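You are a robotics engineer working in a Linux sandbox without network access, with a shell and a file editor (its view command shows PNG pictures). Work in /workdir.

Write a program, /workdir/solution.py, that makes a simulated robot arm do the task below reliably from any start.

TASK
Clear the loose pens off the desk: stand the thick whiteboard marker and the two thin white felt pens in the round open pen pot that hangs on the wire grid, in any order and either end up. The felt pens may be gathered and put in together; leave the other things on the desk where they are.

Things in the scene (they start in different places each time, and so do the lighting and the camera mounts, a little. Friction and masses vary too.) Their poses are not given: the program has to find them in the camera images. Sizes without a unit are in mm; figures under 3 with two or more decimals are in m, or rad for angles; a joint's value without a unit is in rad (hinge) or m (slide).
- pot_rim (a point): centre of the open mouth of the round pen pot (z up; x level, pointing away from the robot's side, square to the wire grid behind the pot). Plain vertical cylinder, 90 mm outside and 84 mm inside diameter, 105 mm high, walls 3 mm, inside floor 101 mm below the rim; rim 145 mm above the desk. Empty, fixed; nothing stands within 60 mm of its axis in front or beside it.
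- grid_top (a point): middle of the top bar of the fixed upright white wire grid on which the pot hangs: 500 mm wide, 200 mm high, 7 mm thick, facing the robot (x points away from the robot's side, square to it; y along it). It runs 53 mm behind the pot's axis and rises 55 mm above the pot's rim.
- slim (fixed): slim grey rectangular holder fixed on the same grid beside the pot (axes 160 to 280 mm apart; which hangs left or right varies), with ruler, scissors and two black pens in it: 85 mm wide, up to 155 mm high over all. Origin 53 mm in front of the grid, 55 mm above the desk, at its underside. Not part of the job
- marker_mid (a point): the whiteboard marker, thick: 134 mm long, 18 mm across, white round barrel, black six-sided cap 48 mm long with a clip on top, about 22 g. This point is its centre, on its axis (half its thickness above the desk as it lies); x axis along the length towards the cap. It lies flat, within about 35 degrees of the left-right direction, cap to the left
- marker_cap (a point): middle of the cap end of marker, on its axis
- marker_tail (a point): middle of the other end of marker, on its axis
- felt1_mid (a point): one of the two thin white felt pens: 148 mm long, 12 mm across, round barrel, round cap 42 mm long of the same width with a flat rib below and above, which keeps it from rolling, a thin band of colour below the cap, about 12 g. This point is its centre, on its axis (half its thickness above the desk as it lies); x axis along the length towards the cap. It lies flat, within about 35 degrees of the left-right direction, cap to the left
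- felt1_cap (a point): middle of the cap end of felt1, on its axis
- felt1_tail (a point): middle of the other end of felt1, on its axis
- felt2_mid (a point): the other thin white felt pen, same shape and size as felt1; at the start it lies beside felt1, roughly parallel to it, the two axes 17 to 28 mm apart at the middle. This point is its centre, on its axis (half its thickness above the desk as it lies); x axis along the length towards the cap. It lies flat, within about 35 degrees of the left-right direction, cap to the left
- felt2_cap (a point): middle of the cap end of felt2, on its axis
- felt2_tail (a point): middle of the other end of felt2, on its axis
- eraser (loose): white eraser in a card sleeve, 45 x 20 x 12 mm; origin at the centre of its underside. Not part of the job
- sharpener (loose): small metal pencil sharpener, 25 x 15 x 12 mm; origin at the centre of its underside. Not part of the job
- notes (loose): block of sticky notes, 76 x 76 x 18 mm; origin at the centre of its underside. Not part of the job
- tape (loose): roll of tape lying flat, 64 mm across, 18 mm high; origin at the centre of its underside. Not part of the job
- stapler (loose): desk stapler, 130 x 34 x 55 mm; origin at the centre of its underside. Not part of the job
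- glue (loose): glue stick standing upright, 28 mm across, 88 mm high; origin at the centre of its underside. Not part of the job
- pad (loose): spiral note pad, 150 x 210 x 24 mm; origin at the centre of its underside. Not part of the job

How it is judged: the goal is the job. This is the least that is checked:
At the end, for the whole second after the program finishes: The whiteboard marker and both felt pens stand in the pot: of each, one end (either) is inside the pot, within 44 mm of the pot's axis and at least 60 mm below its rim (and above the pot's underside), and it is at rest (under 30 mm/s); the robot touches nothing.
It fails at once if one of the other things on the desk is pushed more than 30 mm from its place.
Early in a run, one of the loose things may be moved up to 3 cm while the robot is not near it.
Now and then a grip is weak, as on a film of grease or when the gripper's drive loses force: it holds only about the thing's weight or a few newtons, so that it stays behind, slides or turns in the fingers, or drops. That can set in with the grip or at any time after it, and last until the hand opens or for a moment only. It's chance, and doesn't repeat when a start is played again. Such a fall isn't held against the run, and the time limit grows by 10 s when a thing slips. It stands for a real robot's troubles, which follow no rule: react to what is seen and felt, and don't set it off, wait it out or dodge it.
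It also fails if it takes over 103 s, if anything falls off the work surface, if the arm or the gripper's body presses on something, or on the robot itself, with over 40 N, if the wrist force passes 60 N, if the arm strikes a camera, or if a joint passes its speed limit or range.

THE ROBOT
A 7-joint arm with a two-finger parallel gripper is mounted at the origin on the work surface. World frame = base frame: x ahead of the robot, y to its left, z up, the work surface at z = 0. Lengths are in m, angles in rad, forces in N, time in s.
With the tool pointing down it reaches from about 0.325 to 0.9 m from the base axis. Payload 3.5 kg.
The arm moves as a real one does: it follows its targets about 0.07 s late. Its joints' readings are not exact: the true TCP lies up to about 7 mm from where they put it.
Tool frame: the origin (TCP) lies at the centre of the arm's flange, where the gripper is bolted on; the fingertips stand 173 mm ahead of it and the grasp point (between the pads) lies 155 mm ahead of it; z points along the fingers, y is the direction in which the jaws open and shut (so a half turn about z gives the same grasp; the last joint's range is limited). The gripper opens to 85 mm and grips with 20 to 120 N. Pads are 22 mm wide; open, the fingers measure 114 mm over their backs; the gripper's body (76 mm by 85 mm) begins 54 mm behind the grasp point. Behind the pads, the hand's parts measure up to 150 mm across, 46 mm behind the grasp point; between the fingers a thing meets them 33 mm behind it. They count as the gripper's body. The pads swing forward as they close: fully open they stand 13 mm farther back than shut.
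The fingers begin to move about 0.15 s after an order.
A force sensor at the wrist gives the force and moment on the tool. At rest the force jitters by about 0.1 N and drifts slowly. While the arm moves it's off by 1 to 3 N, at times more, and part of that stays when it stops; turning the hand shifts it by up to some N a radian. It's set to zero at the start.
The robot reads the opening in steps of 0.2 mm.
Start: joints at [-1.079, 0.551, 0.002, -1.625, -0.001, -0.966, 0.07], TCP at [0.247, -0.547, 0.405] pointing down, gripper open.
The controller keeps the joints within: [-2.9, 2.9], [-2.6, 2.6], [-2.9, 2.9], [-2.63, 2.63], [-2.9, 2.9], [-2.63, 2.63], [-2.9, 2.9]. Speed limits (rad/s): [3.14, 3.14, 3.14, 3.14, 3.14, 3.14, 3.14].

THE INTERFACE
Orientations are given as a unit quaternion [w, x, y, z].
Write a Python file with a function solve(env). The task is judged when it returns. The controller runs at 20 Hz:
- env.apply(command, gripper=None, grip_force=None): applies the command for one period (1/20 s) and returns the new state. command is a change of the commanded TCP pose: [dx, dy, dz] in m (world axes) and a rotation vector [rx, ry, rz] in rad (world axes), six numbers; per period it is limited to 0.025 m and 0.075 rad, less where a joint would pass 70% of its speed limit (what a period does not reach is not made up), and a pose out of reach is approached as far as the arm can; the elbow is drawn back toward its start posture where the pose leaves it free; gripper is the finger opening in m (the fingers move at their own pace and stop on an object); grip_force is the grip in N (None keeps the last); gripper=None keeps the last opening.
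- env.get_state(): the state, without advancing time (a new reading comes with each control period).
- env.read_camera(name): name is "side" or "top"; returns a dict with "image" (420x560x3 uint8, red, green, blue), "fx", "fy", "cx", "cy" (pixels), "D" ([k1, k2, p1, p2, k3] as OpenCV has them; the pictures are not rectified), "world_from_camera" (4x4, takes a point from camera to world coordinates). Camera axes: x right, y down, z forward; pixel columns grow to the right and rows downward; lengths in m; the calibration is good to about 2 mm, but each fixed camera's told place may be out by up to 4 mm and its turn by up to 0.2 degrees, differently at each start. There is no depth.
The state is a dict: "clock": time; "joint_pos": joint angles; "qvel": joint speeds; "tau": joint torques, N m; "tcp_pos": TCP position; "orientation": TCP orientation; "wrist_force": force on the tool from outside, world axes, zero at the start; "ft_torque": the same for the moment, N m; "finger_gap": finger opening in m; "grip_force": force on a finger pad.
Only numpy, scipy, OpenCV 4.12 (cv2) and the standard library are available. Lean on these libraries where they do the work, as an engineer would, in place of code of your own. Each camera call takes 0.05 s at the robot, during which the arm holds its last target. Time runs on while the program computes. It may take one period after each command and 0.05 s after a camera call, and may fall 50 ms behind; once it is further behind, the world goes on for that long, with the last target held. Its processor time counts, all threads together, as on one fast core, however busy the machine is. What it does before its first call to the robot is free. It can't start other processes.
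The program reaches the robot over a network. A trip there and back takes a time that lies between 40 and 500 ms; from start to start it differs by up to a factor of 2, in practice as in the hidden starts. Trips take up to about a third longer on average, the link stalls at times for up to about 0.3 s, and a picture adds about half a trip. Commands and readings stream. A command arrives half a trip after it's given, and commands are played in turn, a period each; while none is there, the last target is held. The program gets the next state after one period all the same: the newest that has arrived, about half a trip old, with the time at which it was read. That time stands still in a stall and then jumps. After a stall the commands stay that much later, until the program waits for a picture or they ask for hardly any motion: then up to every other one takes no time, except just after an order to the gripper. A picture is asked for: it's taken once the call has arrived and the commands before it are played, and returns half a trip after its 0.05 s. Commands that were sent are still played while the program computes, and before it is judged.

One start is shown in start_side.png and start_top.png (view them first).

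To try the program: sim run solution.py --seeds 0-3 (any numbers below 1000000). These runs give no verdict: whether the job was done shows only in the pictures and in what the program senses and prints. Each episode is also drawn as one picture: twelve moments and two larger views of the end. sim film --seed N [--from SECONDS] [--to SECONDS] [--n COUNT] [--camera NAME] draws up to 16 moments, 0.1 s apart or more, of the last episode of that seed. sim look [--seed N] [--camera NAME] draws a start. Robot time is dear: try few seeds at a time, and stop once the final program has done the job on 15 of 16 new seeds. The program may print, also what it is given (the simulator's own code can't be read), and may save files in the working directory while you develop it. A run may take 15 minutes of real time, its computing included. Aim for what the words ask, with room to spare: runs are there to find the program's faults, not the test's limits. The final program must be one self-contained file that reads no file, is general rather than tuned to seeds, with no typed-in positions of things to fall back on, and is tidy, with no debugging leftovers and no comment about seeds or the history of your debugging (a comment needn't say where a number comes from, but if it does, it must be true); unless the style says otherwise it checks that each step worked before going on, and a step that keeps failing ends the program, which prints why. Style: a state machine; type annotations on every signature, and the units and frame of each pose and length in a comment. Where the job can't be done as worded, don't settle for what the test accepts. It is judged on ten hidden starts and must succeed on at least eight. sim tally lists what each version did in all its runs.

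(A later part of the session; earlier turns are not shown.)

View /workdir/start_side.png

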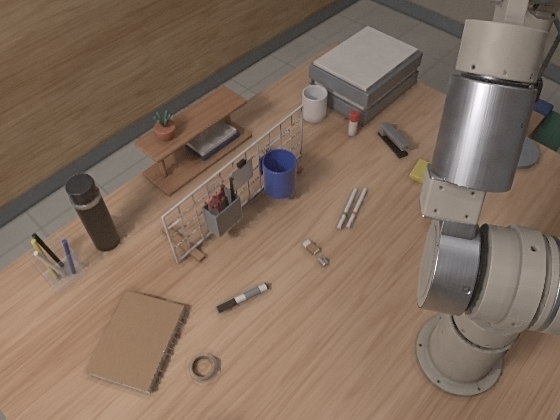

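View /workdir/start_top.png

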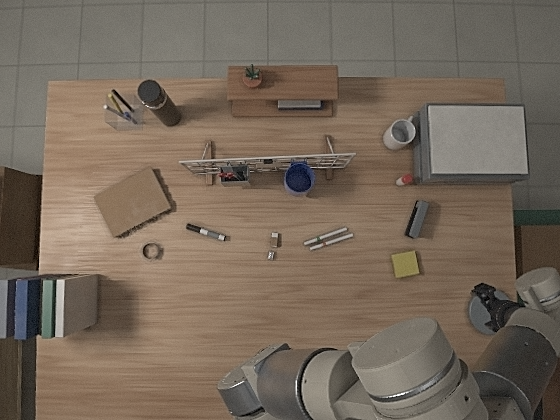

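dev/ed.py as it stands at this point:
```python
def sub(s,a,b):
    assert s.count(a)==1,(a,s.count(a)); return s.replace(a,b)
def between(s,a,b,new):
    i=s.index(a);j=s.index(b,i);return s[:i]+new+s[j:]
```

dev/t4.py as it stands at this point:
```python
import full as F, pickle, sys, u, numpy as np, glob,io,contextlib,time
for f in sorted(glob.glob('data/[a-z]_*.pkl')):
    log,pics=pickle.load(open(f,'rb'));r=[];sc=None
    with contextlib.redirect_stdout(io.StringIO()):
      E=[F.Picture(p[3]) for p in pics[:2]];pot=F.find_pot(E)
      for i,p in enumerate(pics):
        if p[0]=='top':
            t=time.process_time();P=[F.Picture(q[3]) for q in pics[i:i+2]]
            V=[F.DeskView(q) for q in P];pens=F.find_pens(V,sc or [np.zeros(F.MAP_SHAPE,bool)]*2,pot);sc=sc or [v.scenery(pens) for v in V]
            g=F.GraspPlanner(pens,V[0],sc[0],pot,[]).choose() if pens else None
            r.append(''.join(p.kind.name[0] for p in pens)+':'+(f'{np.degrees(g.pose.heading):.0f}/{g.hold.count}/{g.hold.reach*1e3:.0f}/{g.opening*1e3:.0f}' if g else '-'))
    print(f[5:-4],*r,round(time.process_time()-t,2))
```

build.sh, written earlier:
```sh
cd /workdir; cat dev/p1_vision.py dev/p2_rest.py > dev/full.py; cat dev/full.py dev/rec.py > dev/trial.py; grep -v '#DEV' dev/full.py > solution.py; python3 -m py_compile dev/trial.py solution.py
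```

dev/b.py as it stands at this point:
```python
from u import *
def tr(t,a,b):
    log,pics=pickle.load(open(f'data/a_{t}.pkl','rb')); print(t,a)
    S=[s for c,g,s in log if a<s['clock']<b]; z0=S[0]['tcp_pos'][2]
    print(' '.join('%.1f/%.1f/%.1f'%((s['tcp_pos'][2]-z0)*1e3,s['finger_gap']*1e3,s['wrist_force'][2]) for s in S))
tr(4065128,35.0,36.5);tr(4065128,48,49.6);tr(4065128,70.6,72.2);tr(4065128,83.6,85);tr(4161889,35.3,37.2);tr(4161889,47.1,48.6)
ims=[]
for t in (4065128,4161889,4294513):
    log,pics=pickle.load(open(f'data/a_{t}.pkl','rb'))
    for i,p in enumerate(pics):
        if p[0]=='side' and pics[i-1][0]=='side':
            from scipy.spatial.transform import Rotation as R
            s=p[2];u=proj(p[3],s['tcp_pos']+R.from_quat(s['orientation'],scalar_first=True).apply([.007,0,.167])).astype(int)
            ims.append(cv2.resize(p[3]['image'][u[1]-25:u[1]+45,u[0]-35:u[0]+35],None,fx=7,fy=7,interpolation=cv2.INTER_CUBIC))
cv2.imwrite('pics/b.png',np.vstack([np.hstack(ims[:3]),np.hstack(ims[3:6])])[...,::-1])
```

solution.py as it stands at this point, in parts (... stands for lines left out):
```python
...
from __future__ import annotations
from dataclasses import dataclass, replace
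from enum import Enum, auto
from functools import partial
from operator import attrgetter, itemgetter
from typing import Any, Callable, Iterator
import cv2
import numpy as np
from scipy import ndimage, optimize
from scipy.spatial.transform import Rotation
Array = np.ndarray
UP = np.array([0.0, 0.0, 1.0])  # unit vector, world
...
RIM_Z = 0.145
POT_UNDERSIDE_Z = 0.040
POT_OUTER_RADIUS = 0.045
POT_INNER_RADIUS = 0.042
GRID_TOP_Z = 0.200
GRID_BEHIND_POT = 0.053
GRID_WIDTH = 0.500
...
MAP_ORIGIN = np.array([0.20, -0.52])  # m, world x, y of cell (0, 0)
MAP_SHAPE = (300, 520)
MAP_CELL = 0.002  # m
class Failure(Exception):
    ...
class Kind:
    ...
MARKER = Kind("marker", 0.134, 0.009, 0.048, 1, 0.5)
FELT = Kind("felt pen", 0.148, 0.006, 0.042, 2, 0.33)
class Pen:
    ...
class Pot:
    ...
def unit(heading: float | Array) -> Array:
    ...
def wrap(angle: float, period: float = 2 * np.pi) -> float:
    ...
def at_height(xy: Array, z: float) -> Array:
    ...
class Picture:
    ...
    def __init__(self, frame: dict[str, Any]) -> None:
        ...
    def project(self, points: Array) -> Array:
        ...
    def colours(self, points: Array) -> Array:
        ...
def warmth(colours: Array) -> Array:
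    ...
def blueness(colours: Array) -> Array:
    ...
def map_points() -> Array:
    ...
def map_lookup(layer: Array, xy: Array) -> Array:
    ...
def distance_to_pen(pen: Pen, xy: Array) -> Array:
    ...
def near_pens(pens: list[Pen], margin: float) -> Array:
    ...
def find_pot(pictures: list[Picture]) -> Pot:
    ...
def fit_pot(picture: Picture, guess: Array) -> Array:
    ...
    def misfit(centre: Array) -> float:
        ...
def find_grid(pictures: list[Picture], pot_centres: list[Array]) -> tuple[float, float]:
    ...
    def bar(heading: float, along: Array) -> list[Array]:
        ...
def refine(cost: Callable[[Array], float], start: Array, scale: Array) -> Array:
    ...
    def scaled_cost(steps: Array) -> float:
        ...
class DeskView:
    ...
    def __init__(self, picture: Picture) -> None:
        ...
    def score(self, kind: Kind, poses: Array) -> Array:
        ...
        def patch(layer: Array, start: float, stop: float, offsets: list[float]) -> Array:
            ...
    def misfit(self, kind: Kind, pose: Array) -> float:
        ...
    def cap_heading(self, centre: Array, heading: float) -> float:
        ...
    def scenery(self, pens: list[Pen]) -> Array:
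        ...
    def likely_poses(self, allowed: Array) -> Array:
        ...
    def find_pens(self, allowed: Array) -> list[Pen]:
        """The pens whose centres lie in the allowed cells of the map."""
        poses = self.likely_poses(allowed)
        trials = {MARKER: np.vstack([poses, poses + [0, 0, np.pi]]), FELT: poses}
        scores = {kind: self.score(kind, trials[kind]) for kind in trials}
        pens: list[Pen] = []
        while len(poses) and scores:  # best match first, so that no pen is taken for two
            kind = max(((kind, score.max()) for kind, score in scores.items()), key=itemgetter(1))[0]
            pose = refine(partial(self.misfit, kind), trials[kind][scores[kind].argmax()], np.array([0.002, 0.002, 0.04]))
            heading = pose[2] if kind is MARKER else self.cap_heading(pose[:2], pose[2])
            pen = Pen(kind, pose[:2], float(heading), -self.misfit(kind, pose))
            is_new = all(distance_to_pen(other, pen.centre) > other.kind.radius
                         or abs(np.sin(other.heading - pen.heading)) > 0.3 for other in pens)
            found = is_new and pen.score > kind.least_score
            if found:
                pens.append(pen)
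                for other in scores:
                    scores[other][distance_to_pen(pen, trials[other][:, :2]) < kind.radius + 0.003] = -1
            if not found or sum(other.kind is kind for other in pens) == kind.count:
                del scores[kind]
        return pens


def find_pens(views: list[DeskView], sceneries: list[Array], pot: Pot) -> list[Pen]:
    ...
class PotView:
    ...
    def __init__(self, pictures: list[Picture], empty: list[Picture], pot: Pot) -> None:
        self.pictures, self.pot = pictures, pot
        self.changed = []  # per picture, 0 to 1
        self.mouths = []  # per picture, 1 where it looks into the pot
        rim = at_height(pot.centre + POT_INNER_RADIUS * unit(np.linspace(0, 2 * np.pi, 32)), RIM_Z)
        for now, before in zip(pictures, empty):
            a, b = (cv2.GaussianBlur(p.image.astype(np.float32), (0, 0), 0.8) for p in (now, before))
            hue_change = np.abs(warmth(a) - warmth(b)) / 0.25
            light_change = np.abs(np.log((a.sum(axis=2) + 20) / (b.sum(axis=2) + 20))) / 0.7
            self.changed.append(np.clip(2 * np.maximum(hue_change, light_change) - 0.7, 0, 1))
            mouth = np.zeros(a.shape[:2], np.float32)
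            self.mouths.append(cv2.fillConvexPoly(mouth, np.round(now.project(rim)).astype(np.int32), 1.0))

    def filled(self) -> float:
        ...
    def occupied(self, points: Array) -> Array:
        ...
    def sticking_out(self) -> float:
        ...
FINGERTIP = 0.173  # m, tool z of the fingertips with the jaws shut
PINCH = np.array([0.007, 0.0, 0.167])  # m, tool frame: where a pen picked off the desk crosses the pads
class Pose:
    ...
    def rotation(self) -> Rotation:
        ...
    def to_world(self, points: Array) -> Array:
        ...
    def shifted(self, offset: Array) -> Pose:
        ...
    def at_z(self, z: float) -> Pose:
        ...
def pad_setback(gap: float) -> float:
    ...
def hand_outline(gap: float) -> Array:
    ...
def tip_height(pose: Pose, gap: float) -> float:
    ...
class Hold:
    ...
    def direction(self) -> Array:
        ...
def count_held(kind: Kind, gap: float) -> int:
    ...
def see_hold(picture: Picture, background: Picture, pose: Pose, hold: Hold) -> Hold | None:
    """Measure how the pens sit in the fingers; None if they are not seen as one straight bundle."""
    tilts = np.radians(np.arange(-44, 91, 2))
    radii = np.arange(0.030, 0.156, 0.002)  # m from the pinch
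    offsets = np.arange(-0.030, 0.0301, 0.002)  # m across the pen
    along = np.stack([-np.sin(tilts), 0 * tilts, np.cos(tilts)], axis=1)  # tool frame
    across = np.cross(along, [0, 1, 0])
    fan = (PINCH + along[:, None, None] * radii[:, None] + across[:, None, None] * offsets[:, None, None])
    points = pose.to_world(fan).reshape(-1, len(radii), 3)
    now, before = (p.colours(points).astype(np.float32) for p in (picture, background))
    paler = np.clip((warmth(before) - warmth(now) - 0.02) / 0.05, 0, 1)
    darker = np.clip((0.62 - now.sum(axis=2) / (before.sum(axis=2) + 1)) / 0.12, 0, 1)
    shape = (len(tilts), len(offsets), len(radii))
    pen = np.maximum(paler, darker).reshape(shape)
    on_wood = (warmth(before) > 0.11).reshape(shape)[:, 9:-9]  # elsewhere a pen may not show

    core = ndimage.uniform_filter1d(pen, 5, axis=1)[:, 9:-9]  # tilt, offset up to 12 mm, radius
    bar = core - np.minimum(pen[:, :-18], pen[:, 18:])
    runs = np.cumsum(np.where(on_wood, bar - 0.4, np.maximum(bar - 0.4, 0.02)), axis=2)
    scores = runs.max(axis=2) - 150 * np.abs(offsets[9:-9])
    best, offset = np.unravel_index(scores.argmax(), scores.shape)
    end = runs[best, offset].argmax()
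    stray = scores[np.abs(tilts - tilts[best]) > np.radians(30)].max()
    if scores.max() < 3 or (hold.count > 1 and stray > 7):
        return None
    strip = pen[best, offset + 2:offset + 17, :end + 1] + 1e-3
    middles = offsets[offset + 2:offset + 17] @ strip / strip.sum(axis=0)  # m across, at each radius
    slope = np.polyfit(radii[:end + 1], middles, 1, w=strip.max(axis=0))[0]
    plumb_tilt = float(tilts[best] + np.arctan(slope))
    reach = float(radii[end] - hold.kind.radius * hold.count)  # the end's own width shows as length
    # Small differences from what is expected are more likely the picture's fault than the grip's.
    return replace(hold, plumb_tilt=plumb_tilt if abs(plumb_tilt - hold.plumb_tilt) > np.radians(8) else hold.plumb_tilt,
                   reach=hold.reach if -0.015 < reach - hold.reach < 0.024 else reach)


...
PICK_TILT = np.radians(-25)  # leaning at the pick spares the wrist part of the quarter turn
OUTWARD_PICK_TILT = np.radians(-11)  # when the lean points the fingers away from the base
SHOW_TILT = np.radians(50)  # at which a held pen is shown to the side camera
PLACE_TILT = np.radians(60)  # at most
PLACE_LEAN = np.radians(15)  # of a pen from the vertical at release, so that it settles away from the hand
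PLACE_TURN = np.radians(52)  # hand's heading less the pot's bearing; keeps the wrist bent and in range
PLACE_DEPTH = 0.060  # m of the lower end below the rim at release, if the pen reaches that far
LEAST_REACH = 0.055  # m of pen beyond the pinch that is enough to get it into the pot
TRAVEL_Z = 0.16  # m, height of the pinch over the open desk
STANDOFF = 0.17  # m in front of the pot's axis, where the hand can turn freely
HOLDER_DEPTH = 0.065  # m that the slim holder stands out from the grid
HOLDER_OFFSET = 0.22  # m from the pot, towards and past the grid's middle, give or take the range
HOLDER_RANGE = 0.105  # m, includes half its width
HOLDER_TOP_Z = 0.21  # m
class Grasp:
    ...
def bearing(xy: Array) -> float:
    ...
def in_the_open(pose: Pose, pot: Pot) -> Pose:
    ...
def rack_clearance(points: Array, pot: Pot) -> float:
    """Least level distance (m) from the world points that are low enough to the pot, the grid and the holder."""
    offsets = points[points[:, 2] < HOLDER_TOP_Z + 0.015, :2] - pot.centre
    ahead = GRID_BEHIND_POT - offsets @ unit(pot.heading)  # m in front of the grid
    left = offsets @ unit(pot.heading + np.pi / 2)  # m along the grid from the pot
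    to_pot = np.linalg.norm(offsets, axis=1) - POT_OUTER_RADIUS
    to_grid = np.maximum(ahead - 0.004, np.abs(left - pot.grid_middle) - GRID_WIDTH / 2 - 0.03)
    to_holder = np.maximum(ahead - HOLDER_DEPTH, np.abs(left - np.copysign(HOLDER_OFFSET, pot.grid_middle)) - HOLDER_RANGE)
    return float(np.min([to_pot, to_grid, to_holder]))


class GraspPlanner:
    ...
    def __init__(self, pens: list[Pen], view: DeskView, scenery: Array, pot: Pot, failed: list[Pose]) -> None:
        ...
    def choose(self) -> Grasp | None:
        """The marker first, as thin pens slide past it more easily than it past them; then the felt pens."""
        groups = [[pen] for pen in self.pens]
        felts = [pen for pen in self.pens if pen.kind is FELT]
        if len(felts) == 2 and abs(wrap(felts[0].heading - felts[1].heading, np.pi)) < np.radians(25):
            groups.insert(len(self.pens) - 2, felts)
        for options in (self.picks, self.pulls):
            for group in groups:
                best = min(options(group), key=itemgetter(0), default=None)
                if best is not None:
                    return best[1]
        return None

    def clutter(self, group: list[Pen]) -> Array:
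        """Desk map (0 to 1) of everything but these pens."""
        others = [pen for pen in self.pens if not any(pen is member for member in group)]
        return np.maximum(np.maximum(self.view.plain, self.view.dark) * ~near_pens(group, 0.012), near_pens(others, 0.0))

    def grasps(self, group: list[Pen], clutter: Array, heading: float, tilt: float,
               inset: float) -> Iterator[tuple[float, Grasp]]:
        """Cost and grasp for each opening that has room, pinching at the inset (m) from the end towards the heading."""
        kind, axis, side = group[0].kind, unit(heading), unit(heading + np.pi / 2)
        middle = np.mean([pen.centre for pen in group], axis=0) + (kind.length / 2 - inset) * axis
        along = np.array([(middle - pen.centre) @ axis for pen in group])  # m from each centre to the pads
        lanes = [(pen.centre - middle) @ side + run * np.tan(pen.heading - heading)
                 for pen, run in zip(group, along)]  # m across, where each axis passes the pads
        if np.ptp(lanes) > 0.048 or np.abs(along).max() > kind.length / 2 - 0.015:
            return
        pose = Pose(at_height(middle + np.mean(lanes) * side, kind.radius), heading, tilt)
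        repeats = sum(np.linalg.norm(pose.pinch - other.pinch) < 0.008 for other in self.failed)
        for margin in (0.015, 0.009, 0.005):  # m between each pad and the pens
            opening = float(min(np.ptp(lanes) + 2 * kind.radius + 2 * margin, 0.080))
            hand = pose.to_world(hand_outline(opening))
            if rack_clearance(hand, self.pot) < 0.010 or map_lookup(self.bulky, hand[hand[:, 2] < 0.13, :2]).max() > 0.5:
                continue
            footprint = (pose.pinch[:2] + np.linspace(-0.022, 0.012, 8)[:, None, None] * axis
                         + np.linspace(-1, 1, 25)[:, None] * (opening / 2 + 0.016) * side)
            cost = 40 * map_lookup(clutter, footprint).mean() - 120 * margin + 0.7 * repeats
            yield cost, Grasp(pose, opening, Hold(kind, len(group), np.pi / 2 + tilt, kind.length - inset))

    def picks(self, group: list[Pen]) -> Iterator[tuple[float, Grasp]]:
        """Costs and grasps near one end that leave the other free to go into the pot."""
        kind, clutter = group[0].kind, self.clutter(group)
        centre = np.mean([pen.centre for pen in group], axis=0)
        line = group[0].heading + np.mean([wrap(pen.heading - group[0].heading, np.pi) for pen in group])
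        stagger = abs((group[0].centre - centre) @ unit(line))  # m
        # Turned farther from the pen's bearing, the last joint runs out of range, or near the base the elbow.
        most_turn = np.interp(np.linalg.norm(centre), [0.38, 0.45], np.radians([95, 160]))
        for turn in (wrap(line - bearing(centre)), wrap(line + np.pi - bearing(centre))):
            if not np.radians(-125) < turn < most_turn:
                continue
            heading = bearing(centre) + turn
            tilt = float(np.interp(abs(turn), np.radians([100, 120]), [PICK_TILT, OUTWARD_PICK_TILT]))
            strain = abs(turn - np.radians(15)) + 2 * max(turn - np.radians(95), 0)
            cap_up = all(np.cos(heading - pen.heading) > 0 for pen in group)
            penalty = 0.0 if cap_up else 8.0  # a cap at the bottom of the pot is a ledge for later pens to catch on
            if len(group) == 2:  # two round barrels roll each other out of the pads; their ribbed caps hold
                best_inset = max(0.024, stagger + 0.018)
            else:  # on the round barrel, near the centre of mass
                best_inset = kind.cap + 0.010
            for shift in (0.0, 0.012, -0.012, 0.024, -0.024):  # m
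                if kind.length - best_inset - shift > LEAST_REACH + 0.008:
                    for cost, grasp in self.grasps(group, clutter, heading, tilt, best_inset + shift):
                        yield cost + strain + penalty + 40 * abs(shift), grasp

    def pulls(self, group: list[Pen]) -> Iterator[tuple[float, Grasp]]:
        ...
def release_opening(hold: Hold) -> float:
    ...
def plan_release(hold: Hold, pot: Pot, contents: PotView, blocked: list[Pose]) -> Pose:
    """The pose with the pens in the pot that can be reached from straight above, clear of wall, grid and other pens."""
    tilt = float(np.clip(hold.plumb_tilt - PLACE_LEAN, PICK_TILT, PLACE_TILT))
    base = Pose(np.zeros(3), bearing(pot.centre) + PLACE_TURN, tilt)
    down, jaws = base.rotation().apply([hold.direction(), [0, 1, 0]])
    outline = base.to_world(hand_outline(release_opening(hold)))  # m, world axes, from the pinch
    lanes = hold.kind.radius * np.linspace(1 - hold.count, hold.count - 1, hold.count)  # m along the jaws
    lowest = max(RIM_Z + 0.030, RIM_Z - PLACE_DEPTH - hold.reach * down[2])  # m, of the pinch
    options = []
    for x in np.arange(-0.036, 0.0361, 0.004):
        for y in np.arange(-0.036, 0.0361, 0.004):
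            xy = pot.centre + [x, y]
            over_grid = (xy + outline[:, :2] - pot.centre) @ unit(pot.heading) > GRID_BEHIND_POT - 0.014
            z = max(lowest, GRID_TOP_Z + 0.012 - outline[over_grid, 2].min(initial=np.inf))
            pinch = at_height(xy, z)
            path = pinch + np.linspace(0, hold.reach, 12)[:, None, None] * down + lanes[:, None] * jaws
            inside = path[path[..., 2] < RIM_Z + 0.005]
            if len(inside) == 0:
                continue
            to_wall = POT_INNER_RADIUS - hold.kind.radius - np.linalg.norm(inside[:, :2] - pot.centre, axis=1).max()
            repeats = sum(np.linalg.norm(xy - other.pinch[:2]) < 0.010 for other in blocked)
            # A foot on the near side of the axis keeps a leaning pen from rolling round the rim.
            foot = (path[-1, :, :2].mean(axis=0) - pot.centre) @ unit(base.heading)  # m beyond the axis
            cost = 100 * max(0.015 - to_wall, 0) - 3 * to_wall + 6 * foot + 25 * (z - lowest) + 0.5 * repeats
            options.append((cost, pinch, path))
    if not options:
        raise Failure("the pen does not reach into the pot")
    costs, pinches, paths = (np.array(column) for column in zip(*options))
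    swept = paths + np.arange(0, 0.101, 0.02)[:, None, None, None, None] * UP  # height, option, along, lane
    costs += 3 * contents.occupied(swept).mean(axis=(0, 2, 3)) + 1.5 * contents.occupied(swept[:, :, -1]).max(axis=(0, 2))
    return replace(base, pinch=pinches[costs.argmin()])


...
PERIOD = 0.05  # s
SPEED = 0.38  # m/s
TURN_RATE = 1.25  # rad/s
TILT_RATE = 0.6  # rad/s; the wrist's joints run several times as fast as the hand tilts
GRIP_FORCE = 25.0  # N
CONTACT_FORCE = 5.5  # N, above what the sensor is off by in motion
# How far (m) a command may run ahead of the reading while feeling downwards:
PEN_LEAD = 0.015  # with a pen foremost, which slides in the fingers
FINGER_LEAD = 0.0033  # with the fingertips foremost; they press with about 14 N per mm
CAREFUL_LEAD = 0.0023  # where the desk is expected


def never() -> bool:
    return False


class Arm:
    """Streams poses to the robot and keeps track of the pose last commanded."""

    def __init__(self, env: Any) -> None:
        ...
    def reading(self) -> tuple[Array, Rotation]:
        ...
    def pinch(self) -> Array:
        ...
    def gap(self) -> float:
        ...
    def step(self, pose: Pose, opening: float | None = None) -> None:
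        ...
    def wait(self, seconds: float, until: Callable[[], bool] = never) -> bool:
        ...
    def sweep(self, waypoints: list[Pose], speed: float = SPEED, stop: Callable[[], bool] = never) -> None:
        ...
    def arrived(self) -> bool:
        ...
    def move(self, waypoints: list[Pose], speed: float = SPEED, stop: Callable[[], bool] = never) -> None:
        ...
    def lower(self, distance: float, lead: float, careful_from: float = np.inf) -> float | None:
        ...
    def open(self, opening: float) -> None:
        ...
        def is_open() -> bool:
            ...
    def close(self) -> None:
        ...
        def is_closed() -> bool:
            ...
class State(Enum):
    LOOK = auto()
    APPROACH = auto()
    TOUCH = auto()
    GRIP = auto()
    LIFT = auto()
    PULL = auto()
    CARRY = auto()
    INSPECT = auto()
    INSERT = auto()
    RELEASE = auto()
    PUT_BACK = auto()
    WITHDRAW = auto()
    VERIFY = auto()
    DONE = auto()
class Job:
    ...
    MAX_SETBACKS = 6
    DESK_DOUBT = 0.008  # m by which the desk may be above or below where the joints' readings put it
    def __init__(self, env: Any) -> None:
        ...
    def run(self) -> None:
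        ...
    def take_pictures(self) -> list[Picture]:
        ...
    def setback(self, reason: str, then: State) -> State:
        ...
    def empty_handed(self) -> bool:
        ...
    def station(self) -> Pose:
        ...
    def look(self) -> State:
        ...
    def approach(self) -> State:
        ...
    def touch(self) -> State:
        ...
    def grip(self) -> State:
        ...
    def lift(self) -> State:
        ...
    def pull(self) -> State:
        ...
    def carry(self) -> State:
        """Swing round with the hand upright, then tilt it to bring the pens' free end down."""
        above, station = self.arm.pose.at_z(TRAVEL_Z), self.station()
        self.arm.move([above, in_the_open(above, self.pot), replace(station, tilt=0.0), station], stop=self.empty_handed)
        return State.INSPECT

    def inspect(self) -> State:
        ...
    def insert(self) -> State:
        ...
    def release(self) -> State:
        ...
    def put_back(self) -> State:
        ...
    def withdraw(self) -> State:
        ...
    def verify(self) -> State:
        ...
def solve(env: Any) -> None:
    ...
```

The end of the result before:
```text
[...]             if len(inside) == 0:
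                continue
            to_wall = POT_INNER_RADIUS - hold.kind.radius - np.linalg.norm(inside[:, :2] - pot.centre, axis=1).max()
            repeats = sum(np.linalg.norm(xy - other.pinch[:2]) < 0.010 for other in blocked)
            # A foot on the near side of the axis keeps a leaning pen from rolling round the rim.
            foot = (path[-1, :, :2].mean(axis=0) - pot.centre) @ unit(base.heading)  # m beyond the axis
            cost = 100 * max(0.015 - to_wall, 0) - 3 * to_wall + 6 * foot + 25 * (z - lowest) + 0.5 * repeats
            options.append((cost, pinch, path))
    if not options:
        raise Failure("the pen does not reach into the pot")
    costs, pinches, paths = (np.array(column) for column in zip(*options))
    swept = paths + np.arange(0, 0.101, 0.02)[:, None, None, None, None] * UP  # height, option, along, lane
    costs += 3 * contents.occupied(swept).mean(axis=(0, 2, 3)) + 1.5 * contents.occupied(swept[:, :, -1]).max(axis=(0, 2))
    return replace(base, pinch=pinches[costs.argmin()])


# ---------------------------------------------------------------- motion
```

```bash
cd /workdir; python3 - <<'E'
import sys; sys.path.insert(0,'dev')
from ed import *
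s=open('dev/p1_vision.py').read()
s=sub(s,"""            pose = refine(partial(self.misfit, kind), trials[kind][scores[kind].argmax()], np.array([0.002, 0.002, 0.04]))
""","""            start = trials[kind][scores[kind].argmax()]
            pose = refine(partial(self.misfit, kind), start, np.array([0.002, 0.002, 0.04]))
""")
open('dev/p1_vision.py','w').write(s)
s=open('dev/p2_rest.py').read()
s=sub(s,"""        for options in (self.picks, self.pulls):
            for group in groups:
""","""        for group in groups:
            for options in (self.picks, self.pulls):
""")
s=between(s,"    return replace(hold, plumb_tilt=plumb_tilt if","\n\n# ----","""    if abs(plumb_tilt - hold.plumb_tilt) > np.radians(8):
        hold = replace(hold, plumb_tilt=plumb_tilt)
    return hold if -0.015 < reach - hold.reach < 0.024 else replace(hold, reach=reach)
""")
s=sub(s,"    fan = (PINCH + along[:, None, None] * radii[:, None] + across[:, None, None] * offsets[:, None, None])","    fan = PINCH + along[:, None, None] * radii[:, None] + across[:, None, None] * offsets[:, None, None]  # m, tool")
s=sub(s,"    core = ndimage.uniform_filter1d(pen, 5, axis=1)[:, 9:-9]  # tilt, offset up to 12 mm, radius\n","    # A bar is pen on its axis and not 9 samples to one side; its axis may miss the pinch by the camera's error.\n    core = ndimage.uniform_filter1d(pen, 5, axis=1)[:, 9:-9]  # tilt, offset, radius\n")
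s=sub(s,"""    to_holder = np.maximum(ahead - HOLDER_DEPTH, np.abs(left - np.copysign(HOLDER_OFFSET, pot.grid_middle)) - HOLDER_RANGE)
""","""    holder = np.copysign(HOLDER_OFFSET, pot.grid_middle)  # m along the grid from the pot
    to_holder = np.maximum(ahead - HOLDER_DEPTH, np.abs(left - holder) - HOLDER_RANGE)
""")
s=sub(s,"""        return np.maximum(np.maximum(self.view.plain, self.view.dark) * ~near_pens(group, 0.012), near_pens(others, 0.0))
""","""        things = np.maximum(self.view.plain, self.view.dark) * ~near_pens(group, 0.012)
        return np.maximum(things, near_pens(others, 0.0))
""")
s=sub(s,"""            if rack_clearance(hand, self.pot) < 0.010 or map_lookup(self.bulky, hand[hand[:, 2] < 0.13, :2]).max() > 0.5:
""","""            low = hand[hand[:, 2] < 0.13, :2]  # m, world x, y of the parts that things on the desk may reach
            if rack_clearance(hand, self.pot) < 0.010 or map_lookup(self.bulky, low).max() > 0.5:
""")
s=sub(s,"            hand = pose.to_world(hand_outline(opening))\n","            hand = pose.to_world(hand_outline(opening))  # m, world\n")
s=sub(s,"(kind.length / 2 - inset) * axis\n        along","(kind.length / 2 - inset) * axis  # m, world\n        along")
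s=sub(s,"        centre = np.mean([pen.centre for pen in group], axis=0)\n","        centre = np.mean([pen.centre for pen in group], axis=0)  # m, world x, y\n")
s=sub(s,"max(0.024, stagger + 0.018)\n","max(0.024, stagger + 0.018)  # m from the upper end\n")
s=sub(s,"best_inset = kind.cap + 0.010\n","best_inset = kind.cap + 0.010  # m from the upper end\n")
s=sub(s,"            xy = pot.centre + [x, y]\n","            xy = pot.centre + [x, y]  # m, world, of the pinch\n")
s=sub(s,"lanes[:, None] * jaws\n","lanes[:, None] * jaws  # m, world\n")
s=sub(s,"""    costs += 3 * contents.occupied(swept).mean(axis=(0, 2, 3)) + 1.5 * contents.occupied(swept[:, :, -1]).max(axis=(0, 2))
""","""    in_the_way = contents.occupied(swept)
    costs += 3 * in_the_way.mean(axis=(0, 2, 3)) + 1.5 * in_the_way[:, :, -1].max(axis=(0, 2))
""")
s=sub(s,"""        self.arm.move([above, in_the_open(above, self.pot), replace(station, tilt=0.0), station], stop=self.empty_handed)
""","""        path = [above, in_the_open(above, self.pot), replace(station, tilt=0.0), station]
        self.arm.move(path, stop=self.empty_handed)
""")
s=sub(s,"2 * np.pi, 32)), RIM_Z)\n","2 * np.pi, 32)), RIM_Z)  # m, world\n")
s=sub(s,"def never() -> bool:\n",'def never() -> bool:\n    """The condition for a wait or a move that is not to end early."""\n')
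open('dev/p2_rest.py','w').write(s)
E
sh dev/build.sh; awk 'length>120{print NR": "length}' solution.py; wc -l solution.py; grep -c print solution.py; python3 dev/t4.py | tail -3; md5sum solution.py
cat > dev/crop.py <<'E'
import sys,glob,cv2,numpy as np,os
r=[]
for s in sys.argv[1:]:
    im=cv2.imread(max(glob.glob(f'pics/film_*_{s}.png'),key=os.path.getmtime))[675:];row=[]
    for h,(y0,y1,x0,x1),w in ((im[:,:600],(130,230,180,420),42),(im[:,600:],(120,280,170,360),50)):
        f=h.astype(np.float32);b=cv2.blur(np.clip((f[...,0]-f[...,2])/(f[...,0]+f[...,2]+1)+.03,0,.1),(25,25))[y0:y1,x0:x1]
        y,x=np.unravel_index(b.argmax(),b.shape);y+=y0-6;x+=x0
        row.append(cv2.resize(h[y-w:y+w,x-w:x+w],(330,330),interpolation=cv2.INTER_CUBIC))
    row.insert(0,cv2.resize(im[120:320,100:500],(400,330)))
    row=np.clip(255*(np.hstack(row)/255.)**.75,0,255).astype(np.uint8);cv2.putText(row,s,(5,25),0,.8,(0,255,255),2);r.append(row)
if len(r)%2:r.append(0*r[0])
cv2.imwrite('pics/b.png',np.vstack([np.hstack(r[i:i+2]) for i in range(0,len(r),2)]))
E
sim run solution.py --seeds 100-105 | grep -vE 'drawn|printed'; python3 dev/crop.py 100 101 102 103 104 105
```

View /workdir/pics/b.png

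```text
1033 solution.py
5
e_4284312 mff:67/1/76/48 ff:94/2/124/61 :- 0.15
e_4285108 mff:93/1/76/48 mff:48/1/57/48 m:49/1/57/48 m:50/1/76/48 :- 0.15
e_4377965 mff:108/1/76/48 ff:88/2/124/65 ff:55/2/124/68 :- 0.14
46003c268d5e6f148370b3df2034f601  solution.py
seed 100: ran (52.19 s, 0.74 s of it while the program computed)
  peaks (forces smoothed over 0.04 s; joint_speed as a share of its limit): {'wrist_N': 24.26, 'joint_speed': 0.47}
    The marker and both felt pens are in the pot.
seed 101: ran (51.24 s, 0.74 s of it while the program computed)
  peaks (forces smoothed over 0.04 s; joint_speed as a share of its limit): {'wrist_N': 21.24, 'joint_speed': 0.36}
    The marker and both felt pens are in the pot.
seed 102: ran (58.86 s, 0.97 s of it while the program computed)
  peaks (forces smoothed over 0.04 s; joint_speed as a share of its limit): {'wrist_N': 24.19, 'joint_speed': 0.37}
    6.8 s: the fingers did not meet the desk where it should be
    The marker and both felt pens are in the pot.
seed 103: ran (47.82 s, 0.82 s of it while the program computed)
  peaks (forces smoothed over 0.04 s; joint_speed as a share of its limit): {'wrist_N': 22.94, 'joint_speed': 0.45}
    The marker and both felt pens are in the pot.
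seed 104: ran (46.16 s, 0.63 s of it while the program computed)
  peaks (forces smoothed over 0.04 s; joint_speed as a share of its limit): {'wrist_N': 25.98, 'joint_speed': 0.5}
    The marker and both felt pens are in the pot.
seed 105: ran (67.78 s, 0.77 s of it while the program computed)
  peaks (forces smoothed over 0.04 s; joint_speed as a share of its limit): {'wrist_N': 24.45, 'joint_speed': 0.4}
    13.1 s: the marker sits badly in the fingers
    The marker and both felt pens are in the pot.
6 run
```

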